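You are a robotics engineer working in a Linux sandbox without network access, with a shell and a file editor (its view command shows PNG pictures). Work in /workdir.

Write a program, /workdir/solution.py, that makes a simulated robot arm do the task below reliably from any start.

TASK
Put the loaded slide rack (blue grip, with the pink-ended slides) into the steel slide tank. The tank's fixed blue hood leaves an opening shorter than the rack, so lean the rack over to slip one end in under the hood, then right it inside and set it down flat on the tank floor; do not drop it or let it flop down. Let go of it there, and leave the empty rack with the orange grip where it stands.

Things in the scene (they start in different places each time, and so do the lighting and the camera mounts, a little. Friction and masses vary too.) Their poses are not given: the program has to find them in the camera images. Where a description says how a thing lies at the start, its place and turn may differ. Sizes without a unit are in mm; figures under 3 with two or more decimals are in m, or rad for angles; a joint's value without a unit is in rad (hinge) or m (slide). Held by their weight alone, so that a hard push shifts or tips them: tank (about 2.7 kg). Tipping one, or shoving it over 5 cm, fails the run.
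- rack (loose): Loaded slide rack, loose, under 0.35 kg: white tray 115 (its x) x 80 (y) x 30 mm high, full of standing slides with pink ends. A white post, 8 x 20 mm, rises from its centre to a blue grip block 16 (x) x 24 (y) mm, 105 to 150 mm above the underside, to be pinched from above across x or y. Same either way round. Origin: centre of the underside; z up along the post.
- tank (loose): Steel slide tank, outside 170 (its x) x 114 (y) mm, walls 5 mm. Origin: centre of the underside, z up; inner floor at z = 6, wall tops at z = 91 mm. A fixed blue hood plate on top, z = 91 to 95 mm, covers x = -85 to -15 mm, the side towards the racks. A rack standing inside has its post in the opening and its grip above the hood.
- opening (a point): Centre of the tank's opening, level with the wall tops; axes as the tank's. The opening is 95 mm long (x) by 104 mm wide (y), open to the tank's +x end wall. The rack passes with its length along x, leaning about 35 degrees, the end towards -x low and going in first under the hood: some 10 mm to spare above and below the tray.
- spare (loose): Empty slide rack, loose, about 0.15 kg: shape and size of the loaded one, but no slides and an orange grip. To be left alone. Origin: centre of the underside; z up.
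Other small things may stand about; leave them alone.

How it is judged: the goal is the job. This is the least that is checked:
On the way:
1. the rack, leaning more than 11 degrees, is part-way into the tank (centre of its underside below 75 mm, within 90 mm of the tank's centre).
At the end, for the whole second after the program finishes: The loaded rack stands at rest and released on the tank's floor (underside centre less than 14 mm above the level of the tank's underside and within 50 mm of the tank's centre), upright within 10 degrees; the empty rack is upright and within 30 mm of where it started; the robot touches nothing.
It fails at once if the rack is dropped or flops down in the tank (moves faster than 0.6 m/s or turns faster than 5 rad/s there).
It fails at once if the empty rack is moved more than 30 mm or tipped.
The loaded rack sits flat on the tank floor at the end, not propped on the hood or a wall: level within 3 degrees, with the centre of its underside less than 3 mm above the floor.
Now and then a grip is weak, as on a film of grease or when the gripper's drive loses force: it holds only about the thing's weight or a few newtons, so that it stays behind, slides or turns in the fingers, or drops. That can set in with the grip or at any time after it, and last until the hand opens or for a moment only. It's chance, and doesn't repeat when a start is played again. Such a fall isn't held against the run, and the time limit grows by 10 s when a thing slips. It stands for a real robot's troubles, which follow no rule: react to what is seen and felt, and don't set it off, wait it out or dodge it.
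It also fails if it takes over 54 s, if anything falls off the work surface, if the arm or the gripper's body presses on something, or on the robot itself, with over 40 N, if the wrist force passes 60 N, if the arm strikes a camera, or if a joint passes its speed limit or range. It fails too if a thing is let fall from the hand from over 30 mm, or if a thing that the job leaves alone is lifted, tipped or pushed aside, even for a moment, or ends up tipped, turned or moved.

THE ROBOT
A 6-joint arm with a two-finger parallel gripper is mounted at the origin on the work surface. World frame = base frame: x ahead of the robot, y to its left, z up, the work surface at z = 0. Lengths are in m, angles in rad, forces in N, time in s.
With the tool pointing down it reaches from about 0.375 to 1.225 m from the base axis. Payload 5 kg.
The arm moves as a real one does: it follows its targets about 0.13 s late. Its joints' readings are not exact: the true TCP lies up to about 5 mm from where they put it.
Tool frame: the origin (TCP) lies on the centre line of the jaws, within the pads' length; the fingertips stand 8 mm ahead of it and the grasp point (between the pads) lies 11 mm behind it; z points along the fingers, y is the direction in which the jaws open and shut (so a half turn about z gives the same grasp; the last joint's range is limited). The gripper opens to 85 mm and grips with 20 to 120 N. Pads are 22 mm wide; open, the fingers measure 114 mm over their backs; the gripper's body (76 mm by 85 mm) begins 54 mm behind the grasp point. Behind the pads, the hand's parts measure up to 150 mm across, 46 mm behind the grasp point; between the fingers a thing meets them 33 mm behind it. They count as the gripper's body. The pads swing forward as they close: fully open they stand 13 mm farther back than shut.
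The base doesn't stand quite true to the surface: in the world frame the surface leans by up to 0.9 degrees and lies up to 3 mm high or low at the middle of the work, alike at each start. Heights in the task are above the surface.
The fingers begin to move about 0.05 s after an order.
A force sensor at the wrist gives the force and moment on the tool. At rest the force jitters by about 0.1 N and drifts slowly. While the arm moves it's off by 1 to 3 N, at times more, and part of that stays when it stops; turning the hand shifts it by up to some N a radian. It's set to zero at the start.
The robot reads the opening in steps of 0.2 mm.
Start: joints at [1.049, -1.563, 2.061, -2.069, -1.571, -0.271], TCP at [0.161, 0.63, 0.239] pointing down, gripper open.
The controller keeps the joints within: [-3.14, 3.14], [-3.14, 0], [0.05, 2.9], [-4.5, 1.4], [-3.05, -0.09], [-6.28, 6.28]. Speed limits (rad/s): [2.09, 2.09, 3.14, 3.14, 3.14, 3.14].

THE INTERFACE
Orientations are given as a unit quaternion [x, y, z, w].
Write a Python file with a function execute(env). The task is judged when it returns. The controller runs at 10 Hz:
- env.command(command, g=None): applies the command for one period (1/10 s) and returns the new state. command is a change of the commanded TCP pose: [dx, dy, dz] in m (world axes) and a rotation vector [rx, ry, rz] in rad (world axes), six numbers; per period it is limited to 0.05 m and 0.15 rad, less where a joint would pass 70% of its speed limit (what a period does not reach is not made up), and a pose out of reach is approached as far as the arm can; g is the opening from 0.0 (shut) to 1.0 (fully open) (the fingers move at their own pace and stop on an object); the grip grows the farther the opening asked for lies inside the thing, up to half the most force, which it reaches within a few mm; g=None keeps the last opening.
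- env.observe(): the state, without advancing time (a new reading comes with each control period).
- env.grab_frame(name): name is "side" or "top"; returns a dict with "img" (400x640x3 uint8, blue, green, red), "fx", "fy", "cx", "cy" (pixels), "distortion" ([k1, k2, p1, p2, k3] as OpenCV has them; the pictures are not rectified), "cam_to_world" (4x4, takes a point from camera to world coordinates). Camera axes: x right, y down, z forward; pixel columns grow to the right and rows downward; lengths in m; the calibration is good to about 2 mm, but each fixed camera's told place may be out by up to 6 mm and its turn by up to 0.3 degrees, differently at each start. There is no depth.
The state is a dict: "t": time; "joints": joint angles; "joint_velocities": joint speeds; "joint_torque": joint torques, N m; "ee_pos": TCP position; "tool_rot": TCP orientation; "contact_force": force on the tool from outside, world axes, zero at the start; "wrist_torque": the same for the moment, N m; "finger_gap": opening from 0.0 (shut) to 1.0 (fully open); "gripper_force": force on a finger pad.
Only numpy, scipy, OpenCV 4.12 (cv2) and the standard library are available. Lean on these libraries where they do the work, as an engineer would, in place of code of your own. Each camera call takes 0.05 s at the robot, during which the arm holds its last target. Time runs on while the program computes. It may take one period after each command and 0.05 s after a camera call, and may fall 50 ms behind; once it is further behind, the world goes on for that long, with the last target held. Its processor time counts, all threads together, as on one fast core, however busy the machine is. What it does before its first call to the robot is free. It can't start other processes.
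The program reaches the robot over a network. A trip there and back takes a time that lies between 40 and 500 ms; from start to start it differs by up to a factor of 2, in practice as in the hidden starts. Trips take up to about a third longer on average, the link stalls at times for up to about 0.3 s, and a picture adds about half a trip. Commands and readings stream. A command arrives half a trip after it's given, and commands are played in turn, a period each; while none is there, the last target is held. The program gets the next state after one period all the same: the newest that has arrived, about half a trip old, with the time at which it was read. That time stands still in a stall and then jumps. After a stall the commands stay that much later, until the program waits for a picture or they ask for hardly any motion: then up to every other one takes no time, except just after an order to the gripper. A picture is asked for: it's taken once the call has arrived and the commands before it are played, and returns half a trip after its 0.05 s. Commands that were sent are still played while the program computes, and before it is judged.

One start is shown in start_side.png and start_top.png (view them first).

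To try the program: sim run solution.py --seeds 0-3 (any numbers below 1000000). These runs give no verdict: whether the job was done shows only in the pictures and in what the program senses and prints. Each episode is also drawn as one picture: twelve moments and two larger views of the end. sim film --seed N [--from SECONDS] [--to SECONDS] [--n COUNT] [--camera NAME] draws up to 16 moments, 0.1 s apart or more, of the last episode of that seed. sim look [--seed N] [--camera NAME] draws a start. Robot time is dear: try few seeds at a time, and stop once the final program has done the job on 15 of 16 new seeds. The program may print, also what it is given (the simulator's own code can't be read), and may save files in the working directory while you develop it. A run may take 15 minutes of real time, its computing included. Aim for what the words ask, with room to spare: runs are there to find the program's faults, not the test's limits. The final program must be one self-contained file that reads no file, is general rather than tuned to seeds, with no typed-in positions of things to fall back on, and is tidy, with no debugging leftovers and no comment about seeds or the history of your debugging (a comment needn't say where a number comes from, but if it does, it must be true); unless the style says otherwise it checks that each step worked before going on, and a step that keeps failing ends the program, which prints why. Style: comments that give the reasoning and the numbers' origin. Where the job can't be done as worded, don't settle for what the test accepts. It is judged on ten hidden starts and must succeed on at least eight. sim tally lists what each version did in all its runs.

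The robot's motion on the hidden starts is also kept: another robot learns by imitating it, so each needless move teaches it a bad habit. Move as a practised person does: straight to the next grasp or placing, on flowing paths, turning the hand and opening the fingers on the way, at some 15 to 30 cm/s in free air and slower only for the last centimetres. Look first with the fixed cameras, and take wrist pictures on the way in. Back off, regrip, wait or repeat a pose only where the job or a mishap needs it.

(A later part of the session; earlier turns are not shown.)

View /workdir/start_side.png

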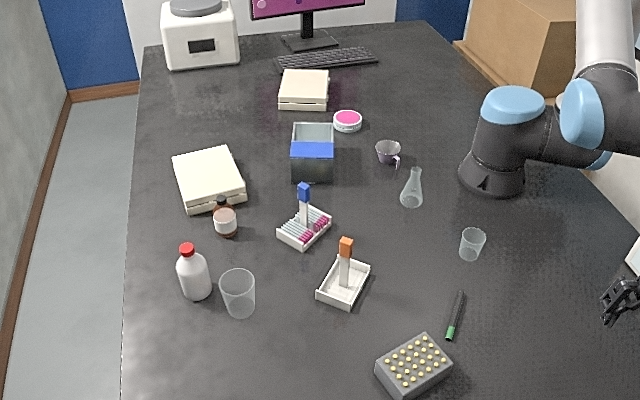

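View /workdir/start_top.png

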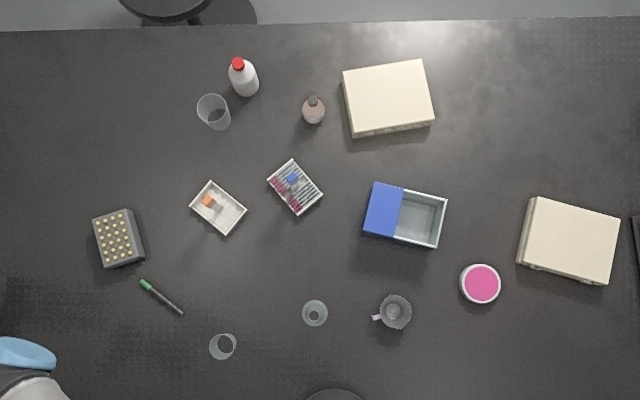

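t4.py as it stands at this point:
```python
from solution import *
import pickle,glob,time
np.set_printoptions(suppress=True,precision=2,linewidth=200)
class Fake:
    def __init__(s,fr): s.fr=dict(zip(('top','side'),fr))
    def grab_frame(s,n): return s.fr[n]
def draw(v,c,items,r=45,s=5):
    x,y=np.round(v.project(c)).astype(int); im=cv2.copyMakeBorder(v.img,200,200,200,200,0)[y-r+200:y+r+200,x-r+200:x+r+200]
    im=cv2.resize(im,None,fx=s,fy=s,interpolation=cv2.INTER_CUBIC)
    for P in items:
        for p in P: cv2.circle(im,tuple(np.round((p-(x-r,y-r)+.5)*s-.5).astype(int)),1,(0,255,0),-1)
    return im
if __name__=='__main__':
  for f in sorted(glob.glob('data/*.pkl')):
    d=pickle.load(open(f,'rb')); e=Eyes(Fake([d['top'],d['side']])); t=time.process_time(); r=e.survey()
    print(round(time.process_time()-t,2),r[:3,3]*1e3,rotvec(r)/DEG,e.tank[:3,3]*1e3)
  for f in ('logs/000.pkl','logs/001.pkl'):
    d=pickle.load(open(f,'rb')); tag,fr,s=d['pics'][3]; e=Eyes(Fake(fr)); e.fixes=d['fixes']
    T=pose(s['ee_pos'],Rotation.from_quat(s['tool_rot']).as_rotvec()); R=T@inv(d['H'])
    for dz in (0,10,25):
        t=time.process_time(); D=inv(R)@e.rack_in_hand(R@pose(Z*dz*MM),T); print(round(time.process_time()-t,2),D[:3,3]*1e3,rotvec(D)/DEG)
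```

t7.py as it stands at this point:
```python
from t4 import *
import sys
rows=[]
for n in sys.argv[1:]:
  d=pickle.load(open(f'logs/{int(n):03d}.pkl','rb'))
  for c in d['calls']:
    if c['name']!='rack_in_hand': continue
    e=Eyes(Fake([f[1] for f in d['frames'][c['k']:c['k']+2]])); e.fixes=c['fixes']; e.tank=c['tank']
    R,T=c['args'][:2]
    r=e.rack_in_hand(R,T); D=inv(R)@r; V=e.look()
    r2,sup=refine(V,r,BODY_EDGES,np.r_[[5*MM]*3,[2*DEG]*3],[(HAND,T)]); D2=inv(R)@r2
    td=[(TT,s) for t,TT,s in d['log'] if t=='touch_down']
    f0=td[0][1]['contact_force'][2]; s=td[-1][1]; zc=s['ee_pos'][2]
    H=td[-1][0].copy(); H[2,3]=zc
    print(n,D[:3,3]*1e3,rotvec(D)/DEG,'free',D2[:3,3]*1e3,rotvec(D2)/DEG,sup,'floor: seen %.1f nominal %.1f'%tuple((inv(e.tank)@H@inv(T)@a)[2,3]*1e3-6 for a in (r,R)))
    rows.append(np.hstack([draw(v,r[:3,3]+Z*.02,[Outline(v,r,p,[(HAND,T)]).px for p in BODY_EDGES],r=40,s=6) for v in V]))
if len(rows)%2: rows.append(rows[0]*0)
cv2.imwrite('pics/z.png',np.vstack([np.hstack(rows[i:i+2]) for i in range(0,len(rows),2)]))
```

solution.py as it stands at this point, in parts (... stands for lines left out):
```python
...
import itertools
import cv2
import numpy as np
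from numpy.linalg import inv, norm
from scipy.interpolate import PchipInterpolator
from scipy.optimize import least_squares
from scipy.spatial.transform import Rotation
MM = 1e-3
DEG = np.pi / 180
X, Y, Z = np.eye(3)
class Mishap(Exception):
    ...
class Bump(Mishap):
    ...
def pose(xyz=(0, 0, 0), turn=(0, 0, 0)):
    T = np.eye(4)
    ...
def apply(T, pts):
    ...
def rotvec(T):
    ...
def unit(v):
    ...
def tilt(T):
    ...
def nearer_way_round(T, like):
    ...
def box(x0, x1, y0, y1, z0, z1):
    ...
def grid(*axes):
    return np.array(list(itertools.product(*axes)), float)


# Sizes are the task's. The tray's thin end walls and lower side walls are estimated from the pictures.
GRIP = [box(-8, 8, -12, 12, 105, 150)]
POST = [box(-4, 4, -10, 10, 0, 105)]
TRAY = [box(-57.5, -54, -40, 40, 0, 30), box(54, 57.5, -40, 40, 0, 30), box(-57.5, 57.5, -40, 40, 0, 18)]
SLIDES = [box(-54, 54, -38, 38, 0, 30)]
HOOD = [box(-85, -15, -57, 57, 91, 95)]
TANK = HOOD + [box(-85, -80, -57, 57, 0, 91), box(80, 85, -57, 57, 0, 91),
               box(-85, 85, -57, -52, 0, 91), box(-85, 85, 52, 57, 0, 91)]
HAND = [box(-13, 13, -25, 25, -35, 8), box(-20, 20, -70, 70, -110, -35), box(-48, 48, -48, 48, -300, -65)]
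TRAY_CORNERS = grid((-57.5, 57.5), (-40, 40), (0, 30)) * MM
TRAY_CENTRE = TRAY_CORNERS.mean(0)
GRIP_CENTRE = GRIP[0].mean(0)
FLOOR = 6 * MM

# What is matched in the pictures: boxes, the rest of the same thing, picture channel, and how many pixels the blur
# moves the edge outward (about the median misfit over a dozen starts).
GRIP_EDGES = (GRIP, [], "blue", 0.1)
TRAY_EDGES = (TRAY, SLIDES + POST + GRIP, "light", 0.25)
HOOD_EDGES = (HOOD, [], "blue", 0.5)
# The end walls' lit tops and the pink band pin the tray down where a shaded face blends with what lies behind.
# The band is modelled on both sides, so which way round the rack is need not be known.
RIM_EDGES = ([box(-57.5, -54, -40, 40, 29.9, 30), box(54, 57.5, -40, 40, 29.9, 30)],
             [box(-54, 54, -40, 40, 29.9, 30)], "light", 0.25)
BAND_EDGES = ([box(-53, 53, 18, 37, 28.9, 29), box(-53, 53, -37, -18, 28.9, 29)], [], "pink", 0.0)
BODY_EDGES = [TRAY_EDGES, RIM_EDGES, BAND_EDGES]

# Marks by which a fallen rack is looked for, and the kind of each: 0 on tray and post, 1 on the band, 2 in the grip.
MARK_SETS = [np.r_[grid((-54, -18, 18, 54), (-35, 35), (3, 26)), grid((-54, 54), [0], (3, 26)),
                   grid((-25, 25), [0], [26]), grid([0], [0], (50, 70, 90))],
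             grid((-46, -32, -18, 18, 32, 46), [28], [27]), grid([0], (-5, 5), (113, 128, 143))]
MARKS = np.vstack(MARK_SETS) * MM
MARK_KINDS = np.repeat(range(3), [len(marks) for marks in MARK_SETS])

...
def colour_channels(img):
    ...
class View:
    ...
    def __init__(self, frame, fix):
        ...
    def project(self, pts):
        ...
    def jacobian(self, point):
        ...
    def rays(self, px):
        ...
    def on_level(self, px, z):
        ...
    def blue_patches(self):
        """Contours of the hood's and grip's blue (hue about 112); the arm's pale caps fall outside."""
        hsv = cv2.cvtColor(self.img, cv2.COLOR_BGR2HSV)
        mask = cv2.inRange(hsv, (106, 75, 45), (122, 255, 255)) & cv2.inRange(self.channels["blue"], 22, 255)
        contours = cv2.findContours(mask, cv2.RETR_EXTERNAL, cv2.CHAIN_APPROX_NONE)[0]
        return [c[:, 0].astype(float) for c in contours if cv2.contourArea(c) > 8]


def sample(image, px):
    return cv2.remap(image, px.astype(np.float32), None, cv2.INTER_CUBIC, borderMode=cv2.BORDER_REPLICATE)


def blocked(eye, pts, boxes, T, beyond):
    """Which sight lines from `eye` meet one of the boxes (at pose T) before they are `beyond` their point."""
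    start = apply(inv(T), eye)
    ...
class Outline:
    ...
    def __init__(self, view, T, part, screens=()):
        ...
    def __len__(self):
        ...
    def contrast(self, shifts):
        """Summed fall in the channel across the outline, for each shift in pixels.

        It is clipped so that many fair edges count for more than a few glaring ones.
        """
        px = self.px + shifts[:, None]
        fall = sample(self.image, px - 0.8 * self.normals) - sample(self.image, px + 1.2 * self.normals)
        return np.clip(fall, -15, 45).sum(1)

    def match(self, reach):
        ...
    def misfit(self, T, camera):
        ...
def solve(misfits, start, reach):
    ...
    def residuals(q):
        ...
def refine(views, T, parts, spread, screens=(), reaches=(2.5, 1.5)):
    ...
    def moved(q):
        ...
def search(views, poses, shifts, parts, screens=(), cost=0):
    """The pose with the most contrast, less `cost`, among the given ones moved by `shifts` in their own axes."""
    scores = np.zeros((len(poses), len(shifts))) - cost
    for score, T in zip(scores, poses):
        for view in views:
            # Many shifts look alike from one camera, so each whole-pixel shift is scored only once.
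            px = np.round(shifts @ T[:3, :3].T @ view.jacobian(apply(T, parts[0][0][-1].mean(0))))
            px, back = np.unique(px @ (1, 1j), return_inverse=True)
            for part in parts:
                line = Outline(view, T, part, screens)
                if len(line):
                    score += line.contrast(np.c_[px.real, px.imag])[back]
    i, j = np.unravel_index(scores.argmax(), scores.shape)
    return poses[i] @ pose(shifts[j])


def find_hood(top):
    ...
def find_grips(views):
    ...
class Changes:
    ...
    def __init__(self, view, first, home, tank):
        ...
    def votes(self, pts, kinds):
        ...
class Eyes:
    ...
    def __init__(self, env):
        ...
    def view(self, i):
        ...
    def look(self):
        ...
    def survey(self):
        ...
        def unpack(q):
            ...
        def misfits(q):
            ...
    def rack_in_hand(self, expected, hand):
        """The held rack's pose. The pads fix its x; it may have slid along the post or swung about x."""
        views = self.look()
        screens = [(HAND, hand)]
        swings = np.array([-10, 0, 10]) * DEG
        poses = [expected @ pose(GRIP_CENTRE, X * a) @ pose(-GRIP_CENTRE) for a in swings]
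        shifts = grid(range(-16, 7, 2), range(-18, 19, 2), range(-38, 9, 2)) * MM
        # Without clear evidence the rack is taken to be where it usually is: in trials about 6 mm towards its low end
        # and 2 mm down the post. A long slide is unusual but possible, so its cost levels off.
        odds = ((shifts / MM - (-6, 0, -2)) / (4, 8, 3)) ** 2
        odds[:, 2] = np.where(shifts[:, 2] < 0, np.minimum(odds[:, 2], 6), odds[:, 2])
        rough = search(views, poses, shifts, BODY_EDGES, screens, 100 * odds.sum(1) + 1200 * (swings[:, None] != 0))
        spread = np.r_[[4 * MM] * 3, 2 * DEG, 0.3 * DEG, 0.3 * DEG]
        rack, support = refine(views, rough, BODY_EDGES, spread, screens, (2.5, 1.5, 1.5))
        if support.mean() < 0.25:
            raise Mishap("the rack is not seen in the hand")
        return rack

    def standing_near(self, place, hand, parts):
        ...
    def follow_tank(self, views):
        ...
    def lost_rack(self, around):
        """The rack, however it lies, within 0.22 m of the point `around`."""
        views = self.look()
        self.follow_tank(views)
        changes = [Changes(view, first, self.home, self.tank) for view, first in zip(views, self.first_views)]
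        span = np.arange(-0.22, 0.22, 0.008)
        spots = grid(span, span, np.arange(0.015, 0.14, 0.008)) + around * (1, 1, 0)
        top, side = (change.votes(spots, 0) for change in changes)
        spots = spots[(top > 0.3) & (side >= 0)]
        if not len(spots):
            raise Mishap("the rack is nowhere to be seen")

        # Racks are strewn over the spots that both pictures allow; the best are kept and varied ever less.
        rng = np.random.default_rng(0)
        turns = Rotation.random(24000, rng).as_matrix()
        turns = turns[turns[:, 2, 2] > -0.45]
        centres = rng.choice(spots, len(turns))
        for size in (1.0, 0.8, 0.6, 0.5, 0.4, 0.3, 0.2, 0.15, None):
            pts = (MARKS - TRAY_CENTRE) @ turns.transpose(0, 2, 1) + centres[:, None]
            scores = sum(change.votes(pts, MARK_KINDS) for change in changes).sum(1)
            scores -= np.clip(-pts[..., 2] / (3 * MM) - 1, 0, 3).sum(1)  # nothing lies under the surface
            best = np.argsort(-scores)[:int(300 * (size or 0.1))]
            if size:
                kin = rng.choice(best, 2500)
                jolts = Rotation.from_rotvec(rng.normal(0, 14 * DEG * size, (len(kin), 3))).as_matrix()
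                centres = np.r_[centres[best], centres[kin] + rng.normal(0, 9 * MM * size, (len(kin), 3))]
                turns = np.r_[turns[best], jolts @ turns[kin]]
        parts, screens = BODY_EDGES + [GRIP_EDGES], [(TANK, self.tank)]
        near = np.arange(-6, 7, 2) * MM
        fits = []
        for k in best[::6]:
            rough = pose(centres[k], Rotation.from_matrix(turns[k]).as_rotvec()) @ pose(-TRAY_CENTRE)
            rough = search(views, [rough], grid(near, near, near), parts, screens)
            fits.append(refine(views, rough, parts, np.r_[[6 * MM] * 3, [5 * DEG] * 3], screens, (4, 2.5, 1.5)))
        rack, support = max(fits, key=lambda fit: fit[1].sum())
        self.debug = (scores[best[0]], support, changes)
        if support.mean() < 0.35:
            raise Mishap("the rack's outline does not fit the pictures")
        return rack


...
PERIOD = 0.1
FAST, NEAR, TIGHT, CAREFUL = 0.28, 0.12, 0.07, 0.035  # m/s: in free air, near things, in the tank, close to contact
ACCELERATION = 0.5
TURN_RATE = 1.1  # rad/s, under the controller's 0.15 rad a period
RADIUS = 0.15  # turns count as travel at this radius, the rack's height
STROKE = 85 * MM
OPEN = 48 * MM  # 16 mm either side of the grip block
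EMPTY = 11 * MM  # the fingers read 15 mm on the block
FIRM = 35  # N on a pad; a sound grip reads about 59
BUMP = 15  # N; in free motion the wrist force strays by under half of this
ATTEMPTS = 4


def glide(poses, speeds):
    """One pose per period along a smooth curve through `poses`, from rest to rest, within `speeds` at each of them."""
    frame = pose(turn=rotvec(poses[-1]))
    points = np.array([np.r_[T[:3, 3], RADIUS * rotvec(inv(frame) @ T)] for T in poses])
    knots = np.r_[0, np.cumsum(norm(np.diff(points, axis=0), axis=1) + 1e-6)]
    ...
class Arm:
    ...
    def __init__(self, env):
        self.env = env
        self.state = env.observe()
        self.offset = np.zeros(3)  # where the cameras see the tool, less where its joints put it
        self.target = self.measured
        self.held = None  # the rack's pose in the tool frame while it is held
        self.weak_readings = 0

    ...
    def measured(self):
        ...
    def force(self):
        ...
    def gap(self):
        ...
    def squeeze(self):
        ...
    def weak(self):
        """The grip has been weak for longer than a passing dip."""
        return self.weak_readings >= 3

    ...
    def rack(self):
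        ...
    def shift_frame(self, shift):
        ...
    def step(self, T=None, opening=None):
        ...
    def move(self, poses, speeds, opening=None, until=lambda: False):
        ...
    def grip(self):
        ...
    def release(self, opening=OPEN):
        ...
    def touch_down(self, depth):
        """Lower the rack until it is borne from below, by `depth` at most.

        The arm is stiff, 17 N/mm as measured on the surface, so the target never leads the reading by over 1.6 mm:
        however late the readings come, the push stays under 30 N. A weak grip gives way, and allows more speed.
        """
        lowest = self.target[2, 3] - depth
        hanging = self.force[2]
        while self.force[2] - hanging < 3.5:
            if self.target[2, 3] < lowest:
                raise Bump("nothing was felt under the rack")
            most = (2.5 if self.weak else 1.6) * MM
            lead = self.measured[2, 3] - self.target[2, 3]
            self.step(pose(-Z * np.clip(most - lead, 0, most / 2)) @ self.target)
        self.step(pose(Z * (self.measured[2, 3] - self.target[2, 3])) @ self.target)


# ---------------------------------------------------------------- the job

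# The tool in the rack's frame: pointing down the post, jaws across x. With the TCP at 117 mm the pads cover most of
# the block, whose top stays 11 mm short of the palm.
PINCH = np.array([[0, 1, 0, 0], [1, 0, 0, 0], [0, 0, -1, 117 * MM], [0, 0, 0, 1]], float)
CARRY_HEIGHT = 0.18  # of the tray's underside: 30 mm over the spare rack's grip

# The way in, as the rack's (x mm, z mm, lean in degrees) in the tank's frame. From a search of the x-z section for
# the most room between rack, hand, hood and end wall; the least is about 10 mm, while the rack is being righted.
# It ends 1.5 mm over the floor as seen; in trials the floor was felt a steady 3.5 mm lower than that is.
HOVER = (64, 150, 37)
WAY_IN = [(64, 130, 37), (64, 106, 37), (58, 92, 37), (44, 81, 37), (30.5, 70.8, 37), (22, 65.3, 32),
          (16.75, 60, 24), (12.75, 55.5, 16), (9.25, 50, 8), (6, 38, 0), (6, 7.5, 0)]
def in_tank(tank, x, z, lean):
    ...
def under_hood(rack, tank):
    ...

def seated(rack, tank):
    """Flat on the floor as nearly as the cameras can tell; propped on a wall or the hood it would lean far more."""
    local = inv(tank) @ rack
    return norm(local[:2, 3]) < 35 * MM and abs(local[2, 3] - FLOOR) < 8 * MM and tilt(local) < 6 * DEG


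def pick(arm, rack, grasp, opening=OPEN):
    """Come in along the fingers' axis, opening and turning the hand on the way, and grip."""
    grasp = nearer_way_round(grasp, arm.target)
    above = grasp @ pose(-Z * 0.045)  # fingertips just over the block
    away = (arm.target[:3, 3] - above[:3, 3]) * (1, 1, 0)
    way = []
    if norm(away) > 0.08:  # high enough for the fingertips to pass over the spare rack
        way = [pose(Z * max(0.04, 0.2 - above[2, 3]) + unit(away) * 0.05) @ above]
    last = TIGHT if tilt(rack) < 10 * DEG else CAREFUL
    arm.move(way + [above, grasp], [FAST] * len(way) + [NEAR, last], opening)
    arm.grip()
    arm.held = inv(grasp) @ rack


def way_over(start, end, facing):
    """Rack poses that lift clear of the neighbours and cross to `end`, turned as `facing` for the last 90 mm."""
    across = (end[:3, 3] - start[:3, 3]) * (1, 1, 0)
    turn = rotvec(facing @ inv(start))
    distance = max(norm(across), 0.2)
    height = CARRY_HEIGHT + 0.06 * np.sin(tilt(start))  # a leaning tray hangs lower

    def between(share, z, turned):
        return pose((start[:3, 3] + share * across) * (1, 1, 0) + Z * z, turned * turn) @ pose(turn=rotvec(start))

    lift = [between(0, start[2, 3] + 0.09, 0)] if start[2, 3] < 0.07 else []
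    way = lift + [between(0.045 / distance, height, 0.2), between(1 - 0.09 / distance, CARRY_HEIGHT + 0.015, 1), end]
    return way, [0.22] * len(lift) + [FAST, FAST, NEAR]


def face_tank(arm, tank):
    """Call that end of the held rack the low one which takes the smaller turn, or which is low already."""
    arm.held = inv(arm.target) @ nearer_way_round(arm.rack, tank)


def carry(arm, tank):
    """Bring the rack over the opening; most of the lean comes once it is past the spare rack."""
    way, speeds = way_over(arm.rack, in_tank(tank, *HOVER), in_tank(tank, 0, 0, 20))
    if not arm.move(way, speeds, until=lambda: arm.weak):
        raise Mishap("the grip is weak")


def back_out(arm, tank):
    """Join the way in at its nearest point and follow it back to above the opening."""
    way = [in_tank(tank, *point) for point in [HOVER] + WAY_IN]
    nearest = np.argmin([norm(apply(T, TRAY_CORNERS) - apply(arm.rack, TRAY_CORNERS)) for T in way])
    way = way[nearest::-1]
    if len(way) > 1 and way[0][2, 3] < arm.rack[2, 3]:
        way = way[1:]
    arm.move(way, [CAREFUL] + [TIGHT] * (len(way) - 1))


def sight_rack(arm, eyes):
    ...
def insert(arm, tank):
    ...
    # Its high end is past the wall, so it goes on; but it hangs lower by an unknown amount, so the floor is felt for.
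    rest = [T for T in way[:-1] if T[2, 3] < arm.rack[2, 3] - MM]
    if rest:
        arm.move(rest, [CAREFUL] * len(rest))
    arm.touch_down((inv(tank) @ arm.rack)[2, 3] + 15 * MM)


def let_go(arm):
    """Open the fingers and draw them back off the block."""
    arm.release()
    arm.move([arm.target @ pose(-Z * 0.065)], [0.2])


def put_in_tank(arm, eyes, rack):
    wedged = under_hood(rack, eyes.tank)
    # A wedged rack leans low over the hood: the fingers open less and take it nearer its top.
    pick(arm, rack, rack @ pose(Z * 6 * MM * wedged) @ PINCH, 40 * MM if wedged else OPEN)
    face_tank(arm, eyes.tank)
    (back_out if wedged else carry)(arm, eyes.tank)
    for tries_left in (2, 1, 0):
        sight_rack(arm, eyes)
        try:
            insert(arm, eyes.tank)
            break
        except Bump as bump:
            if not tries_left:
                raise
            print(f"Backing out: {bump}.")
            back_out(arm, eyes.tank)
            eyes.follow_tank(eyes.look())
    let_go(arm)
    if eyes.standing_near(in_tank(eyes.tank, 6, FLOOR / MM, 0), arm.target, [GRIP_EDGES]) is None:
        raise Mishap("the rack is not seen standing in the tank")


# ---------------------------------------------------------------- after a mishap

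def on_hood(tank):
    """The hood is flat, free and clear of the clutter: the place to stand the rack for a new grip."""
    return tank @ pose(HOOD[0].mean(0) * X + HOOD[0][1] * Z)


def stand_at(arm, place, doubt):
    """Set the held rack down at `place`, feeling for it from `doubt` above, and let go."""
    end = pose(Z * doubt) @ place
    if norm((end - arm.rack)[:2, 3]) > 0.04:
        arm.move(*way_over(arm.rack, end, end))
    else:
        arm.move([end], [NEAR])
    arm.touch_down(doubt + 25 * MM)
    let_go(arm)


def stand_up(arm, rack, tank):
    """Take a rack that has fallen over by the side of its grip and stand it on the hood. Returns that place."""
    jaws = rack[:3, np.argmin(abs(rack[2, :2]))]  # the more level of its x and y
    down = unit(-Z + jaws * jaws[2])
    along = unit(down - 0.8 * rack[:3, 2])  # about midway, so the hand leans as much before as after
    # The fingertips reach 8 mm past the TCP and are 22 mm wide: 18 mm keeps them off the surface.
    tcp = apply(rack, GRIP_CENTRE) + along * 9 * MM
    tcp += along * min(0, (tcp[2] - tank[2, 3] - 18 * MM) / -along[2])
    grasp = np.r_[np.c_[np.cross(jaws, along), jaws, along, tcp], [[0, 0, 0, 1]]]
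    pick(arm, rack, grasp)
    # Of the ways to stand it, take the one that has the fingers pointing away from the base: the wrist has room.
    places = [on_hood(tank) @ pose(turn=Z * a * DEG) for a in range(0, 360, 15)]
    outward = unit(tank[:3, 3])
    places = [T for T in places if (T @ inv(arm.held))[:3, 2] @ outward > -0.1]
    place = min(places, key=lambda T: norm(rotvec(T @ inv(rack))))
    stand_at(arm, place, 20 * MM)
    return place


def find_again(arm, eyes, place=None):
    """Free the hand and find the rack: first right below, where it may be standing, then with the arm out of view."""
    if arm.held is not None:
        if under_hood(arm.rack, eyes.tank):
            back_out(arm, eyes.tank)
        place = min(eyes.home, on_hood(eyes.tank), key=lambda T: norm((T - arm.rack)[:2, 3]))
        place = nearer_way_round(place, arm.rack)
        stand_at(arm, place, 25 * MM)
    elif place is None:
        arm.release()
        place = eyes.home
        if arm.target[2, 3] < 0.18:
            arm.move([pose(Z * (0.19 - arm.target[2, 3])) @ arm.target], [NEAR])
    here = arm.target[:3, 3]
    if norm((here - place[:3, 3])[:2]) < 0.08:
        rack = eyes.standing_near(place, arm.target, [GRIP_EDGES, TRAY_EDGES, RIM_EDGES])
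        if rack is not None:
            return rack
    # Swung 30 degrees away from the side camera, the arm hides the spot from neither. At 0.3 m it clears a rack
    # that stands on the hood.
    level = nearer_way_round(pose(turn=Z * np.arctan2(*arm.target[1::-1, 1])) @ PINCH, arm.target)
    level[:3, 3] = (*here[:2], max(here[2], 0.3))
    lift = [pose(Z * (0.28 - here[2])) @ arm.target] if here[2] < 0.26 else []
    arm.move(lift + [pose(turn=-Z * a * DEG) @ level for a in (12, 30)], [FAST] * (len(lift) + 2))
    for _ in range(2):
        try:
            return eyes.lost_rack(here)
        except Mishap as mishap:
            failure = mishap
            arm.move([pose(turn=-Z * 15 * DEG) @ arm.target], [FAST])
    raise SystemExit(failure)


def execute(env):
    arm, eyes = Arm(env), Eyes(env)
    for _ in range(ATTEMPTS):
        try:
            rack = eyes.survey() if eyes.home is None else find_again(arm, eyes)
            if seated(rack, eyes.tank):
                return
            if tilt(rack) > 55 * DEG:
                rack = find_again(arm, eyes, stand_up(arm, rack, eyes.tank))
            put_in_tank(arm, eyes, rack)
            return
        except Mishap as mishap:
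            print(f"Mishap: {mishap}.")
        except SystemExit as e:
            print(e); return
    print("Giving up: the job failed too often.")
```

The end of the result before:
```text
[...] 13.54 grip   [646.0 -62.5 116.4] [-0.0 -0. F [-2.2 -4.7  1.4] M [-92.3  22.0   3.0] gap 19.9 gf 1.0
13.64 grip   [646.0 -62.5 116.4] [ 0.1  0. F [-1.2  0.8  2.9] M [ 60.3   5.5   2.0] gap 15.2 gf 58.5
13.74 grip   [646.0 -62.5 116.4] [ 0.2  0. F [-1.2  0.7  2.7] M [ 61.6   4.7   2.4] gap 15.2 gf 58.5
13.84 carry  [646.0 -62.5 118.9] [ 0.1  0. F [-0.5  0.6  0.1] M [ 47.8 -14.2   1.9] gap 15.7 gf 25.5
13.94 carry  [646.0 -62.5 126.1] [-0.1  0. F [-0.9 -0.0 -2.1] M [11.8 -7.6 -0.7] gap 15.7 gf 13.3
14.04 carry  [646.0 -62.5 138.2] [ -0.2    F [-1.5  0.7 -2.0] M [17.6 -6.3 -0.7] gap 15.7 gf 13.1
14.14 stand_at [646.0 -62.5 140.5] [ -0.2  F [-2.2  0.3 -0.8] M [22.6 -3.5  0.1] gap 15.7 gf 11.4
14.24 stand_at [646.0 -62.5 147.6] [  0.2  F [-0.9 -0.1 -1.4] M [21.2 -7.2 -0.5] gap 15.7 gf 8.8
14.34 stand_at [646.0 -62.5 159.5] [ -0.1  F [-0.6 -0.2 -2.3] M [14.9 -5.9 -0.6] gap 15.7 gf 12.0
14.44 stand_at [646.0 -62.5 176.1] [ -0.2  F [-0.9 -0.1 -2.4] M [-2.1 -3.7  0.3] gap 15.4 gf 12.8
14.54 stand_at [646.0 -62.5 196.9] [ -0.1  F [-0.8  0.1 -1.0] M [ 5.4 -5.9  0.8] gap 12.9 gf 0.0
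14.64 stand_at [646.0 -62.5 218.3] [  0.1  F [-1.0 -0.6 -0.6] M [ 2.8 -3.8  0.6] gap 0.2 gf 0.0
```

```bash
cd /workdir; cat > t10.py <<'E'
from t4 import *
import solution as S
cases=[]
for f in ('logs/000.pkl','logs/001.pkl'):
    d=pickle.load(open(f,'rb')); tag,fr,s=d['pics'][3]; e=Eyes(Fake(fr)); e.fixes=d['fixes']
    T=pose(s['ee_pos'],Rotation.from_quat(s['tool_rot']).as_rotvec()); R=T@inv(d['H']); cases.append((e.look(),e.rack_in_hand(R,T),T))
for f in sorted(glob.glob('logs/*.pkl'))[3:]:
  d=pickle.load(open(f,'rb'))
  for c in d['calls']:
    if c['name']!='rack_in_hand' or c['out'] is None: continue
    e=Eyes(Fake([f[1] for f in d['frames'][c['k']:c['k']+2]])); e.fixes=c['fixes']; R,T=c['args']; cases.append((e.look(),e.rack_in_hand(R,T),T))
sh=grid(range(-12,13,1),range(-10,11,2),range(-20,21,1))*MM
def margin(parts,hand):
  out=[]
  for V,r,T in cases:
    sc=0
    for v in V:
        px=np.round(2*sh@r[:3,:3].T@v.jacobian(r[:3,3]))/2; px,b=np.unique(px@(1,1j),return_inverse=True)
        for p in parts:
            l=Outline(v,r,p,[(hand,T)])
            if len(l): sc=sc+l.contrast(np.c_[px.real,px.imag])[b]
    far=norm(sh,axis=1)>7*MM
    out.append(int(sc[~far].max()-sc[far].max()))
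  return out
H2=[box(-12,12,-22,22,-35,8),box(-16,16,-62,62,-100,-45),box(-36,36,-38,38,-300,-65)]
B2=([box(a,b,c,d,28.9,29) for a,b in((-53,-9),(9,53)) for c,d in((18,37),(-37,-18))],[],'pink',0.)
SL=([box(x-1.7,x+1.7,-36,16,28.9,29) for x in (-43,-35,-27,-19,19,27,35,43)],[],'light',0.)
print(margin(BODY_EDGES,HAND));print(margin(BODY_EDGES,H2));print(margin([TRAY_EDGES,RIM_EDGES,B2],H2));print(margin([TRAY_EDGES,RIM_EDGES,RIM_EDGES,B2,B2],H2))
R2=(RIM_EDGES[0],[],'light',.25)
print(margin([TRAY_EDGES,R2,B2],H2));print(margin([TRAY_EDGES,RIM_EDGES,B2,SL],H2))
E
python3 t10.py
```

```text
[387, 2066, 887, 601, 302, 757, 281, -2531, 1538, 568]
[921, 2253, 927, 608, 372, 791, 152, -1913, 1546, 662]
[1328, 2218, 944, 603, 284, 790, 404, -1586, 1583, 658]
[2186, 3148, 1735, 1122, 947, 1030, 1350, -42, 2432, 1190]
[1432, 2401, 708, 1086, 923, 1075, 520, -1151, 2157, 1124]
[2163, 4107, 2673, 3534, 2465, 2907, 1864, -244, 3134, 2395]
```

```bash
cd /workdir; cat >> t10.py <<'E'
print()
SL=([box(x-1.7,x+1.7,-18,18,28.9,29) for x in (-43,-35,-27,-19,19,27,35,43)],[],'light',0.)
print(margin([TRAY_EDGES,R2,B2,SL],H2)); print(margin([TRAY_EDGES,R2,B2,B2,SL],H2))
V,r,T=cases[7]
a=search(V,[r],sh,[TRAY_EDGES,RIM_EDGES,B2],[(H2,T)]); print((inv(r)@a)[:3,3]*1e3)
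cv2.imwrite('pics/z.png',np.vstack([np.hstack([draw(v,r[:3,3]+Z*.02,[Outline(v,q,p,[(H2,T)]).px for p in (TRAY_EDGES,RIM_EDGES,B2)],r=40,s=8) for v in V]) for q in (r,a)]))
for V,r,T in cases:
    print((inv(r)@refine(V,r,[TRAY_EDGES,R2,B2,SL],np.r_[[4*MM]*3,2*DEG,.3*DEG,.3*DEG],[(H2,T)])[0])[:3,3]*1e3)
E
python3 t10.py | tail -13
```

View /workdir/pics/z.png

```text
[2852, 4592, 3978, 2818, 3441, 2877, 2754, 1280, 3319, 1800]
[3916, 4917, 4037, 2878, 3635, 3070, 3005, 1972, 3460, 1960]
[ 3. -2. 18.]
[0.25 0.17 0.56]
[ 0.11 -0.37  0.71]
[0.14 0.09 0.86]
[-0.09 -0.04  0.39]
[ 0.18 -0.19  1.02]
[-0.17  0.17  0.77]
[-0.11 -0.19  0.29]
[-0.05 -0.07  1.09]
[-0.16  0.12  0.62]
[-0.05 -0.4   1.23]
```

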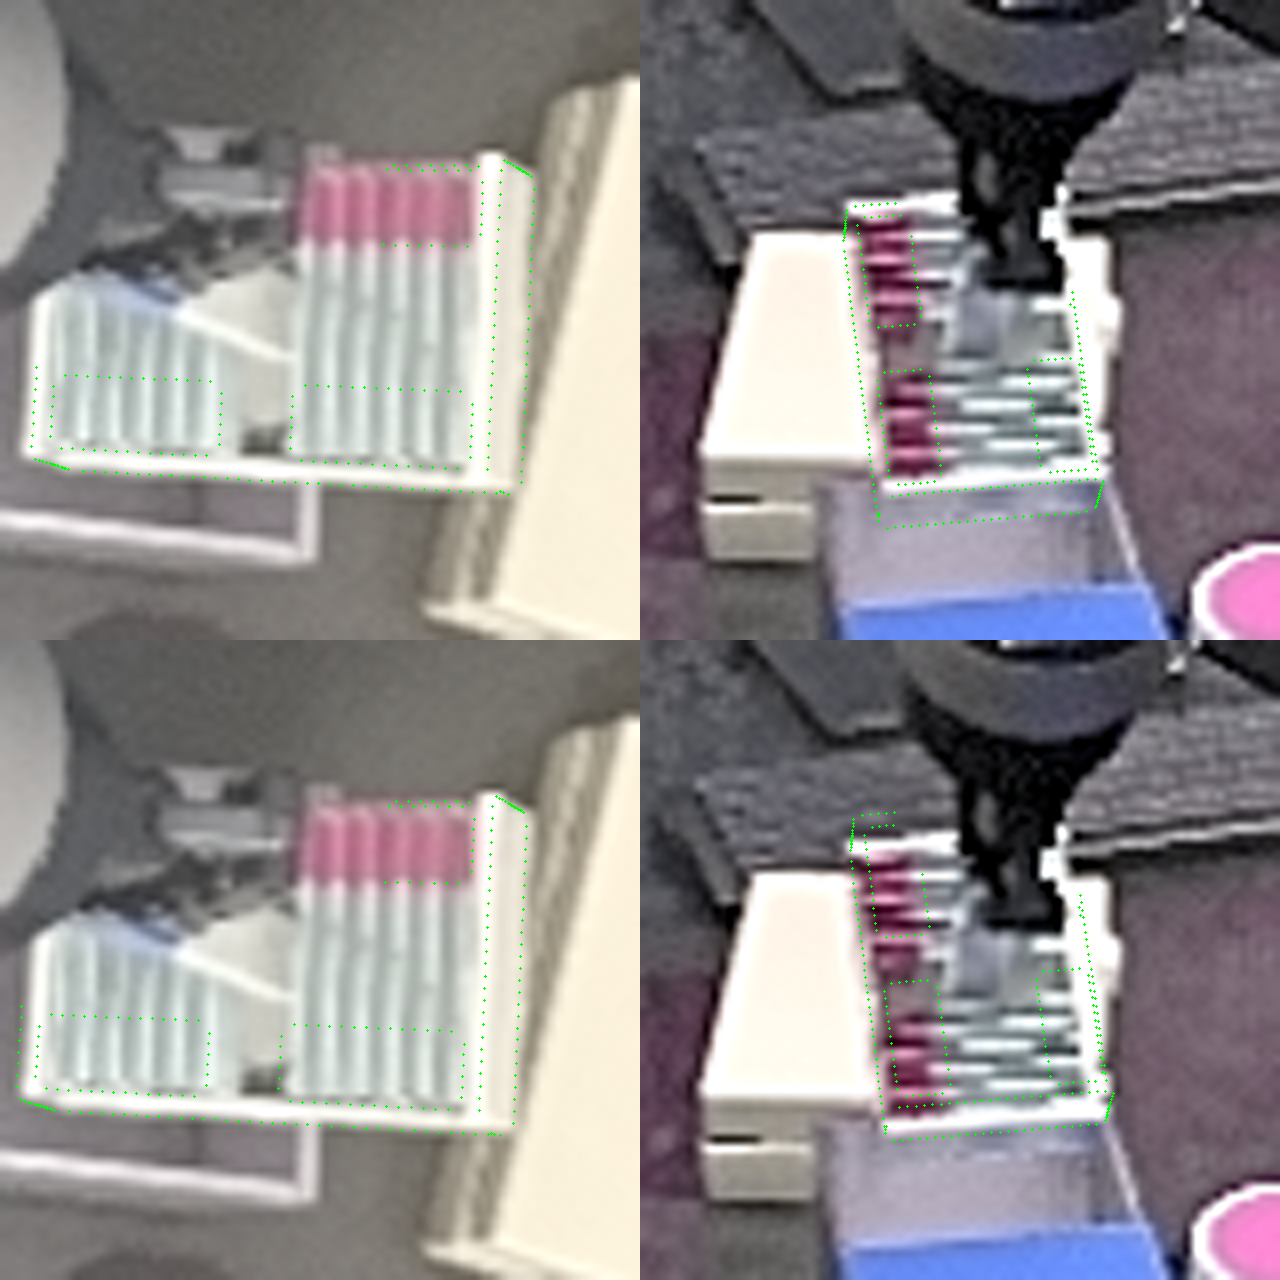

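```bash
cd /workdir; python3 - <<'E'
s=open('solution.py').read()
def rep(a,b):
    global s
    assert s.count(a)==1,(s.count(a),a)
    s=s.replace(a,b)
def between(a,b,new):
    global s
    i=s.index(a); j=s.index(b,i); s=s[:i]+new+s[j:]
between("# The end walls' lit tops","# Marks by which",'''# The tray's top face, measured in pictures averaged over a dozen starts: the lit tops of end walls and slides, and
# the pink band. It pins the tray down where a shaded side blends with what lies behind. The band is modelled on both
# sides, so which way round the rack is need not be known.
TOP_EDGES = ([box(x - 1.75, x + 1.75, -40, 40, 29.9, 30) for x in (-55.75, 55.75)]
             + [box(x - 1.7, x + 1.7, -18, 18, 28.9, 29) for x in (-43, -35, -27, -19, 19, 27, 35, 43)], [], "light", 0)
BAND_EDGES = ([box(*x, *y, 28.9, 29) for x in ((-53, -9), (9, 53)) for y in ((-37, -18), (18, 37))], [], "pink", 0)
BODY_EDGES = [TRAY_EDGES, TOP_EDGES, BAND_EDGES]

''')
rep("HAND = [box(-13, 13, -25, 25, -35, 8), box(-20, 20, -70, 70, -110, -35), box(-48, 48, -48, 48, -300, -65)]",
    "HAND = [box(-12, 12, -22, 22, -35, 8), box(-16, 16, -62, 62, -100, -45), box(-36, 36, -38, 38, -300, -65)]")
between("            # Many shifts look alike","    i, j = np.unravel",'''            # Many shifts look alike from one camera, so whole-pixel shifts are scored and then interpolated.
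            px = shifts @ T[:3, :3].T @ view.jacobian(apply(T, parts[0][0][-1].mean(0)))
            corner = np.floor(px.min(0)) - 1
            columns, rows = (px.max(0) - corner).astype(int) + 3
            whole = corner + np.dstack(np.meshgrid(range(columns), range(rows))).reshape(-1, 2)
            lines = [Outline(view, T, part, screens) for part in parts]
            contrast = sum((line.contrast(whole) for line in lines if len(line)), np.zeros(len(whole)))
            score += sample(contrast.reshape(rows, columns), (px - corner)[None])[0]
''')
rep('''        px = self.px + shifts[:, None]
        fall = sample(self.image, px - 0.8 * self.normals) - sample(self.image, px + 1.2 * self.normals)
        return np.clip(fall, -15, 45).sum(1)''','''        shifts = shifts.astype(np.float32)[:, None]
        inside, outside = (sample(self.image, np.float32(self.px + d * self.normals) + shifts, cv2.INTER_LINEAR)
                           for d in (-0.8, 1.2))
        return np.clip(inside - outside, -15, 45).sum(1)''')
rep('''def sample(image, px):
    return cv2.remap(image, px.astype(np.float32), None, cv2.INTER_CUBIC, borderMode=cv2.BORDER_REPLICATE)''','''def sample(image, px, method=cv2.INTER_CUBIC):
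    return cv2.remap(image, np.asarray(px, np.float32), None, method, borderMode=cv2.BORDER_REPLICATE)''')
rep("rough = search(views, poses, shifts, BODY_EDGES, screens, 100 * odds.sum(1) + 1200 * (swings[:, None] != 0))",
    "rough = search(views, poses, shifts, BODY_EDGES, screens, 100 * odds.sum(1) + 1500 * (swings[:, None] != 0))")
rep("return self.weak_readings >= 3","return self.weak_readings >= 2")
rep("however late the readings come, the push stays under 30 N. A weak grip gives way, and allows more speed.",
    "however late the readings come, the push stays under 30 N. A weak grip gives way, so it may lead by 2.5 mm.")
rep("ATTEMPTS = 4\n","")
rep("CARRY_HEIGHT = 0.18 ","ATTEMPTS = 6\nCARRY_HEIGHT = 0.18 ")
rep('''        self.held = None  # the rack's pose in the tool frame while it is held
''','''        self.held = None  # the rack's pose in the tool frame while it is held
        self.source = None  # where the rack last stood upright
''')
between("def pick(arm","def way_over",'''def pick(arm, rack, grasp, opening=OPEN):
    """Come in along the fingers' axis, opening and turning the hand on the way, and grip."""
    grasp = nearer_way_round(grasp, arm.target)
    upright = tilt(rack) < 5 * DEG
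    way, speeds = [grasp], [TIGHT if upright else CAREFUL]
    off = inv(grasp) @ arm.target
    if norm(off[:2, 3]) > 12 * MM or norm(rotvec(off)) > 15 * DEG:  # unless the hand is lined up already
        above = grasp @ pose(-Z * 0.045)  # fingertips just over the block
        away = (arm.target[:3, 3] - above[:3, 3]) * (1, 1, 0)
        # With the TCP at 0.2 m or more the fingertips pass over the spare rack.
        bend = pose(Z * max(0.04, 0.2 - above[2, 3]) + away * 0.05 / max(norm(away), 0.1)) @ above
        way, speeds = [bend, above] + way, [FAST, NEAR] + speeds
    arm.source = rack if upright else None
    arm.move(way, speeds, opening)
    arm.grip()
    arm.held = inv(grasp) @ rack


''')
between("def carry(arm","def back_out",'''def on_hood(tank):
    """The hood is flat, free and clear of the clutter: a place to stand the rack for a new grip."""
    return tank @ pose(HOOD[0].mean(0) * X + HOOD[0][1] * Z)


def level_distance(A, B):
    return norm((A - B)[:2, 3])


def refuge(arm, tank):
    """The nearer of the places where the held rack can be put down: where it came from, or the hood."""
    places = [place for place in (arm.source, on_hood(tank)) if place is not None]
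    return nearer_way_round(min(places, key=lambda place: level_distance(place, arm.rack)), arm.rack)


def carry(arm, tank):
    """Bring the rack over the opening; most of the lean comes once it is past the spare rack."""
    way, speeds = way_over(arm.rack, in_tank(tank, *HOVER), in_tank(tank, 0, 0, 20))
    # With a weak grip it stops only where the rack can be put down, not over the spare rack.
    arm.move(way, speeds, until=lambda: arm.weak and level_distance(refuge(arm, tank), arm.rack) < 0.06)
    if arm.weak:
        raise Mishap("the grip is weak")


''')
between("# ---------------------------------------------------------------- after a mishap","def stand_up",'''# ---------------------------------------------------------------- after a mishap

def stand_at(arm, place):
    """Set the held rack down at `place` and open. It may have slid in the fingers, so the last 25 mm are felt for."""
    end = pose(Z * 25 * MM) @ place
    if level_distance(end, arm.rack) > 0.06:
        arm.move(*way_over(arm.rack, end, end))
    elif arm.rack[2, 3] > end[2, 3]:
        arm.move([end], [NEAR])
    arm.source = place
    arm.touch_down(50 * MM)
    arm.release()


''')
rep('''Take a rack that has fallen over by the side of its grip and stand it on the hood. Returns that place.''','''Take a rack that has fallen over by the side of its grip and stand it on the hood.''')
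rep('''    place = min(places, key=lambda T: norm(rotvec(T @ inv(rack))))
    stand_at(arm, place, 20 * MM)
    return place
''','''    stand_at(arm, min(places, key=lambda T: norm(rotvec(T @ inv(rack)))))
    draw_back(arm)
''')
between("def let_go","def put_in_tank",'''def draw_back(arm):
    """Draw the open fingers off the block."""
    arm.move([arm.target @ pose(-Z * 0.065)], [0.2])


''')
rep("    let_go(arm)\n    if eyes","    arm.release()\n    draw_back(arm)\n    if eyes")
between("def find_again","    # Swung 30",'''def free_hand(arm, tank):
    """Put the rack down if it is still held, and open the fingers."""
    if arm.held is None:
        arm.release()
        return
    if under_hood(arm.rack, tank):
        back_out(arm, tank)
    stand_at(arm, refuge(arm, tank))


def find_again(arm, eyes):
    """Look for the rack first under the hand, if that is where it last stood, then with the arm out of the way."""
    if arm.source is not None and level_distance(arm.source, arm.target) < 0.08:
        rack = eyes.standing_near(arm.source, arm.target, BODY_EDGES + [GRIP_EDGES])
        if rack is not None:
            return rack
    here = arm.target[:3, 3]
''')
between("    level = nearer","def execute",'''    level = pose((*here[:2], max(here[2], 0.3)), Z * np.arctan2(-arm.target[1, 1], -arm.target[0, 1]))
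    level[:3, :3] = level[:3, :3] @ PINCH[:3, :3]
    level = nearer_way_round(level, arm.target)
    lift = [pose(Z * (0.28 - here[2])) @ arm.target] if here[2] < 0.26 else []
    arm.move(lift + [pose(turn=-Z * a * DEG) @ level for a in (12, 30)], [FAST] * (len(lift) + 2))
    rack = eyes.lost_rack(here)
    if rack is None:
        arm.move([pose(turn=-Z * 15 * DEG) @ arm.target], [FAST])
        rack = eyes.lost_rack(here)
    return rack


''')
rep("np.arctan2(-arm.target[1, 1], -arm.target[0, 1])","np.arctan2(arm.target[1, 1], arm.target[0, 1])")
rep('''            raise Mishap("the rack is nowhere to be seen")''',"            return None")
rep('''        if support.mean() < 0.35:
            raise Mishap("the rack's outline does not fit the pictures")
        return rack
''','''        return rack if support.mean() > 0.35 else None
''')
rep("within 0.22 m of the point `around`.","within 0.22 m of the point `around`; None if it is not found.")
s=s[:s.index("def execute")]+'''def execute(env):
    arm, eyes = Arm(env), Eyes(env)
    for _ in range(ATTEMPTS):
        try:
            if eyes.tank is None:
                rack = eyes.survey()
            else:
                free_hand(arm, eyes.tank)
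                rack = find_again(arm, eyes)
            if rack is not None and tilt(rack) > 55 * DEG:
                stand_up(arm, rack, eyes.tank)
                rack = find_again(arm, eyes)
            if rack is None:
                print("Giving up: the rack cannot be found again.")
                return
            if not seated(rack, eyes.tank):
                put_in_tank(arm, eyes, rack)
            print("The rack stands in the tank.")
            return
        except Mishap as mishap:
            print(f"Mishap: {mishap}.")
    print(f"Giving up: {ATTEMPTS} attempts failed.")
'''
open('solution.py','w').write(s)
E
cp solution.py program.py; OMP_NUM_THREADS=1 python3 t4.py | tail -8; python3 t7.py 3 4 5 6 7 8 9 10 | sed 's/free.*\] \[/ [/'
cat > drop.py <<'E'
def HOOK(e,tag,g):
    if not hasattr(e,'plan'):
        fn=sorted(f for f in os.listdir('/workdir/plans'))
        for f in fn:
            try: os.rename('/workdir/plans/'+f,'/workdir/used_plan'); break
            except OSError: pass
        _,t,k=f.split('-'); e.plan=(t,int(k)); e.n=0; e.left=0; print('plan',f)
    if tag==e.plan[0]:
        e.n+=1
        if e.n==e.plan[1]: e.left=2; return 0.3
    if e.left:
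        e.left-=1
        if e.left==0 and g is None: return 0.0
    return g
E
mkdir -p plans; touch plans/{a-carry-2,b-carry-21,c-carry-27,d-insert-3,e-insert-10,f-insert-18}
cat solution.py harness.py drop.py > dev.py;  sim run dev.py --seeds 12-17
```

```text
0.31 [584.49 258.01  -0.28] [ -0.19   0.03 104.77] [ 589.47 -276.97    0.89]
0.26 [473.49 203.78   1.58] [  0.13   0.43 150.37] [ 508.86 -209.87    3.5 ]
0.24 [-4.57 -3.66 -2.01] [-1.08 -0.03 -0.04]
0.25 [-4.57 -3.66 -2.01] [-1.08 -0.03 -0.04]
0.24 [-4.29 -3.67 -1.46] [-0.99 -0.   -0.08]
0.27 [-7.83 -3.52 -0.15] [-0.59  0.04  0.02]
0.29 [-7.69 -3.57  0.27] [-0.67  0.07  0.04]
0.32 [-7.81 -3.51 -0.03] [-0.73  0.04  0.03]
3 [-8.81  9.74 -1.96] [ 0.78 -0.04  0.27]  [0.44 0.55] floor: seen 4.7 nominal 7.6
4 [-9.06  1.95 -0.62] [ 0.07 -0.02  0.08]  [0.57 0.51] floor: seen 1.9 nominal 2.5
5 [-7.93 -5.75 -1.32] [-0.29  0.01 -0.1 ]  [0.41 0.44] floor: seen 1.2 nominal 2.5
6 [-3.2   3.3  -4.33] [ 0.67 -0.07  0.09]  [0.58 0.54] floor: seen -1.5 nominal 2.9
7 [-5.79  0.57 -2.  ] [ 0.05  0.02 -0.11]  [0.55 0.53] floor: seen -0.1 nominal 1.9
8 [-7.77 -1.85 -0.04] [ 0.45 -0.04  0.05]  [0.58 0.4 ] floor: seen 1.1 nominal 1.1
9 [-11.28  12.78  -2.33] [ 0.3  -0.12  0.11]  [0.55 0.46] floor: seen 2.9 nominal 5.3
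10 [-2.31  1.05 -6.21] [-0.72 -0.09  0.05]  [0.71 0.41] floor: seen -3.5 nominal 2.7
seed 12: ran (26.73 s, 3.38 s of it while the program computed)
  peaks (forces smoothed over 0.04 s; joint_speed as a share of its limit): {'wrist_N': 20.28, 'joint_speed': 0.43}
  printed:
    plan d-insert-3
    in hand [-8.9  2.8  4.3] [ 0.6 -0.1 -0. ]
    Backing out: the rack shifted in the fingers on the way in.
    Mishap: the rack slipped out of the fingers.
    lost_rack 14.3 [52.1 -4.4 53.8] [  82.1   -3.8 -159.8] (np.float32(60.036945), array([0.40956341, 0.37027027]))
    in hand [ 0.3  0.9 -4.4] [ 0.6 -0.1 -0.1]
    standing_near 25.4 [4.1 0.8 6. ] [ 0.  -0.  -0.6] (np.float32(60.036945), array([0.40956341, 0.37027027]))
    The rack stands in the tank.
    013.pkl min grip 0.2 touch steps 7 ins dF 1.3
seed 13: ran (17.45 s, 0.48 s of it while the program computed)
  peaks (forces smoothed over 0.04 s; joint_speed as a share of its limit): {'wrist_N': 12.79, 'joint_speed': 0.24}
  printed:
    plan a-carry-2
    Mishap: the grip is weak.
    standing_near 6.2 [-365.4  -29.1    0. ] [ 0.  -0.  62.9] ()
    in hand [-5.6 -6.1 -0.4] [-1.2  0.  -0. ]
    standing_near 16.1 [3.6 0.4 6. ] [ 0.  0. -6.] ()
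    The rack stands in the tank.
    012.pkl min grip 0.0 touch steps 11 ins dF 2.0
seed 14: ran (42.98 s, 5.0 s of it while the program computed)
  peaks (forces smoothed over 0.04 s; joint_speed as a share of its limit): {'wrist_N': 11.07, 'joint_speed': 0.59}
  printed:
    plan b-carry-21
    Mishap: the grip is weak.
    Mishap: the rack slipped out of the fingers.
    lost_rack 11.5 None None (np.float32(20.060324), array([0.09484193, 0.11964286]))
    lost_rack 14.3 [158.  139.1  67.1] [-145.   -12.6  -96. ] (np.float32(38.297348), array([0.8313253 , 0.72807018]))
    standing_near 26.4 None None (np.float32(38.297348), array([0.8313253 , 0.72807018]))
    lost_rack 30.9 [-40.7  10.5  94.8] [-0.2 -1.1 17.6] (np.float32(83.07385), array([0.53492063, 0.59672131]))
    in hand [-8.3 -0.9  1.4] [ 0.5 -0.1  0.1]
    standing_near 41.7 [ 4.8 -0.1  6. ] [  0.   -0.  -10.4] (np.float32(83.07385), array([0.53492063, 0.59672131]))
    The rack stands in the tank.
    016.pkl min grip 0.0 touch steps 43 ins dF 1.4
seed 15: ran (42.68 s, 6.87 s of it while the program computed)
  peaks (forces smoothed over 0.04 s; joint_speed as a share of its limit): {'wrist_N': 14.09, 'joint_speed': 0.46}
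  printed:
    plan c-carry-27
    Mishap: the grip is weak.
    Mishap: the rack slipped out of the fingers.
    lost_rack 13.1 [56.9  0.4 54.1] [ -1.9 -57.3   0.4] (np.float32(57.24593), array([0.46252285, 0.50997151]))
    standing_near 23.4 None None (np.float32(57.24593), array([0.46252285, 0.50997151]))
    lost_rack 28.7 [-46.9   1.1  93.1] [ 0.5 -0.4 -0.6] (np.float32(69.7772), array([0.50464396, 0.48161765]))
    in hand [-7.  -0.8  2.5] [ 0.6 -0.   0.1]
    Backing out: the rack shifted in the fingers on the way in.
    in hand [-0.2 -0.5 -3.7] [-0.3 -0.   0.1]
    standing_near 41.4 [4.8 0.  6. ] [-0.   0.  10.2] (np.float32(69.7772), array([0.50464396, 0.48161765]))
    The rack stands in the tank.
    015.pkl min grip 0.0 touch steps 44 ins dF 1.7
seed 16: ran (17.98 s, 0.48 s of it while the program computed)
  peaks (forces smoothed over 0.04 s; joint_speed as a share of its limit): {'wrist_N': 7.56, 'joint_speed': 0.25}
  printed:
    plan e-insert-10
    in hand [-3.4  1.3 -2.8] [ 0.5 -0.1 -0. ]
    Backing out: the rack shifted in the fingers on the way in.
    in hand [  0.2   1.  -15.3] [-0.1 -0.   0. ]
    standing_near 16.7 [ 0.3 -0.5  6. ] [ 0.   0.  -0.1] ()
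    The rack stands in the tank.
    014.pkl min grip 0.0 touch steps 9 ins dF 2.6
seed 17: ran (16.51 s, 2.99 s of it while the program computed)
  peaks (forces smoothed over 0.04 s; joint_speed as a share of its limit): {'wrist_N': 7.88, 'joint_speed': 0.4}
  printed:
    plan f-insert-18
    in hand [-9.2  2.7  0.7] [ 0.8 -0.   0.1]
    Mishap: the rack slipped out of the fingers.
    lost_rack 15.2 [  0.4 -11.4   6.6] [  0.5   6.3 174.5] (np.float32(29.479439), array([0.51636364, 0.96428571]))
    The rack stands in the tank.
    017.pkl min grip 0.0 touch steps 0 ins dF 3.6
seed 12 drawn, picture: /workdir/pics/film_30_12.png
seed 13 drawn, picture: /workdir/pics/film_30_13.png
seed 14 drawn, picture: /workdir/pics/film_30_14.png
seed 15 drawn, picture: /workdir/pics/film_30_15.png
seed 16 drawn, picture: /workdir/pics/film_30_16.png
seed 17 drawn, picture: /workdir/pics/film_30_17.png
6 run
```

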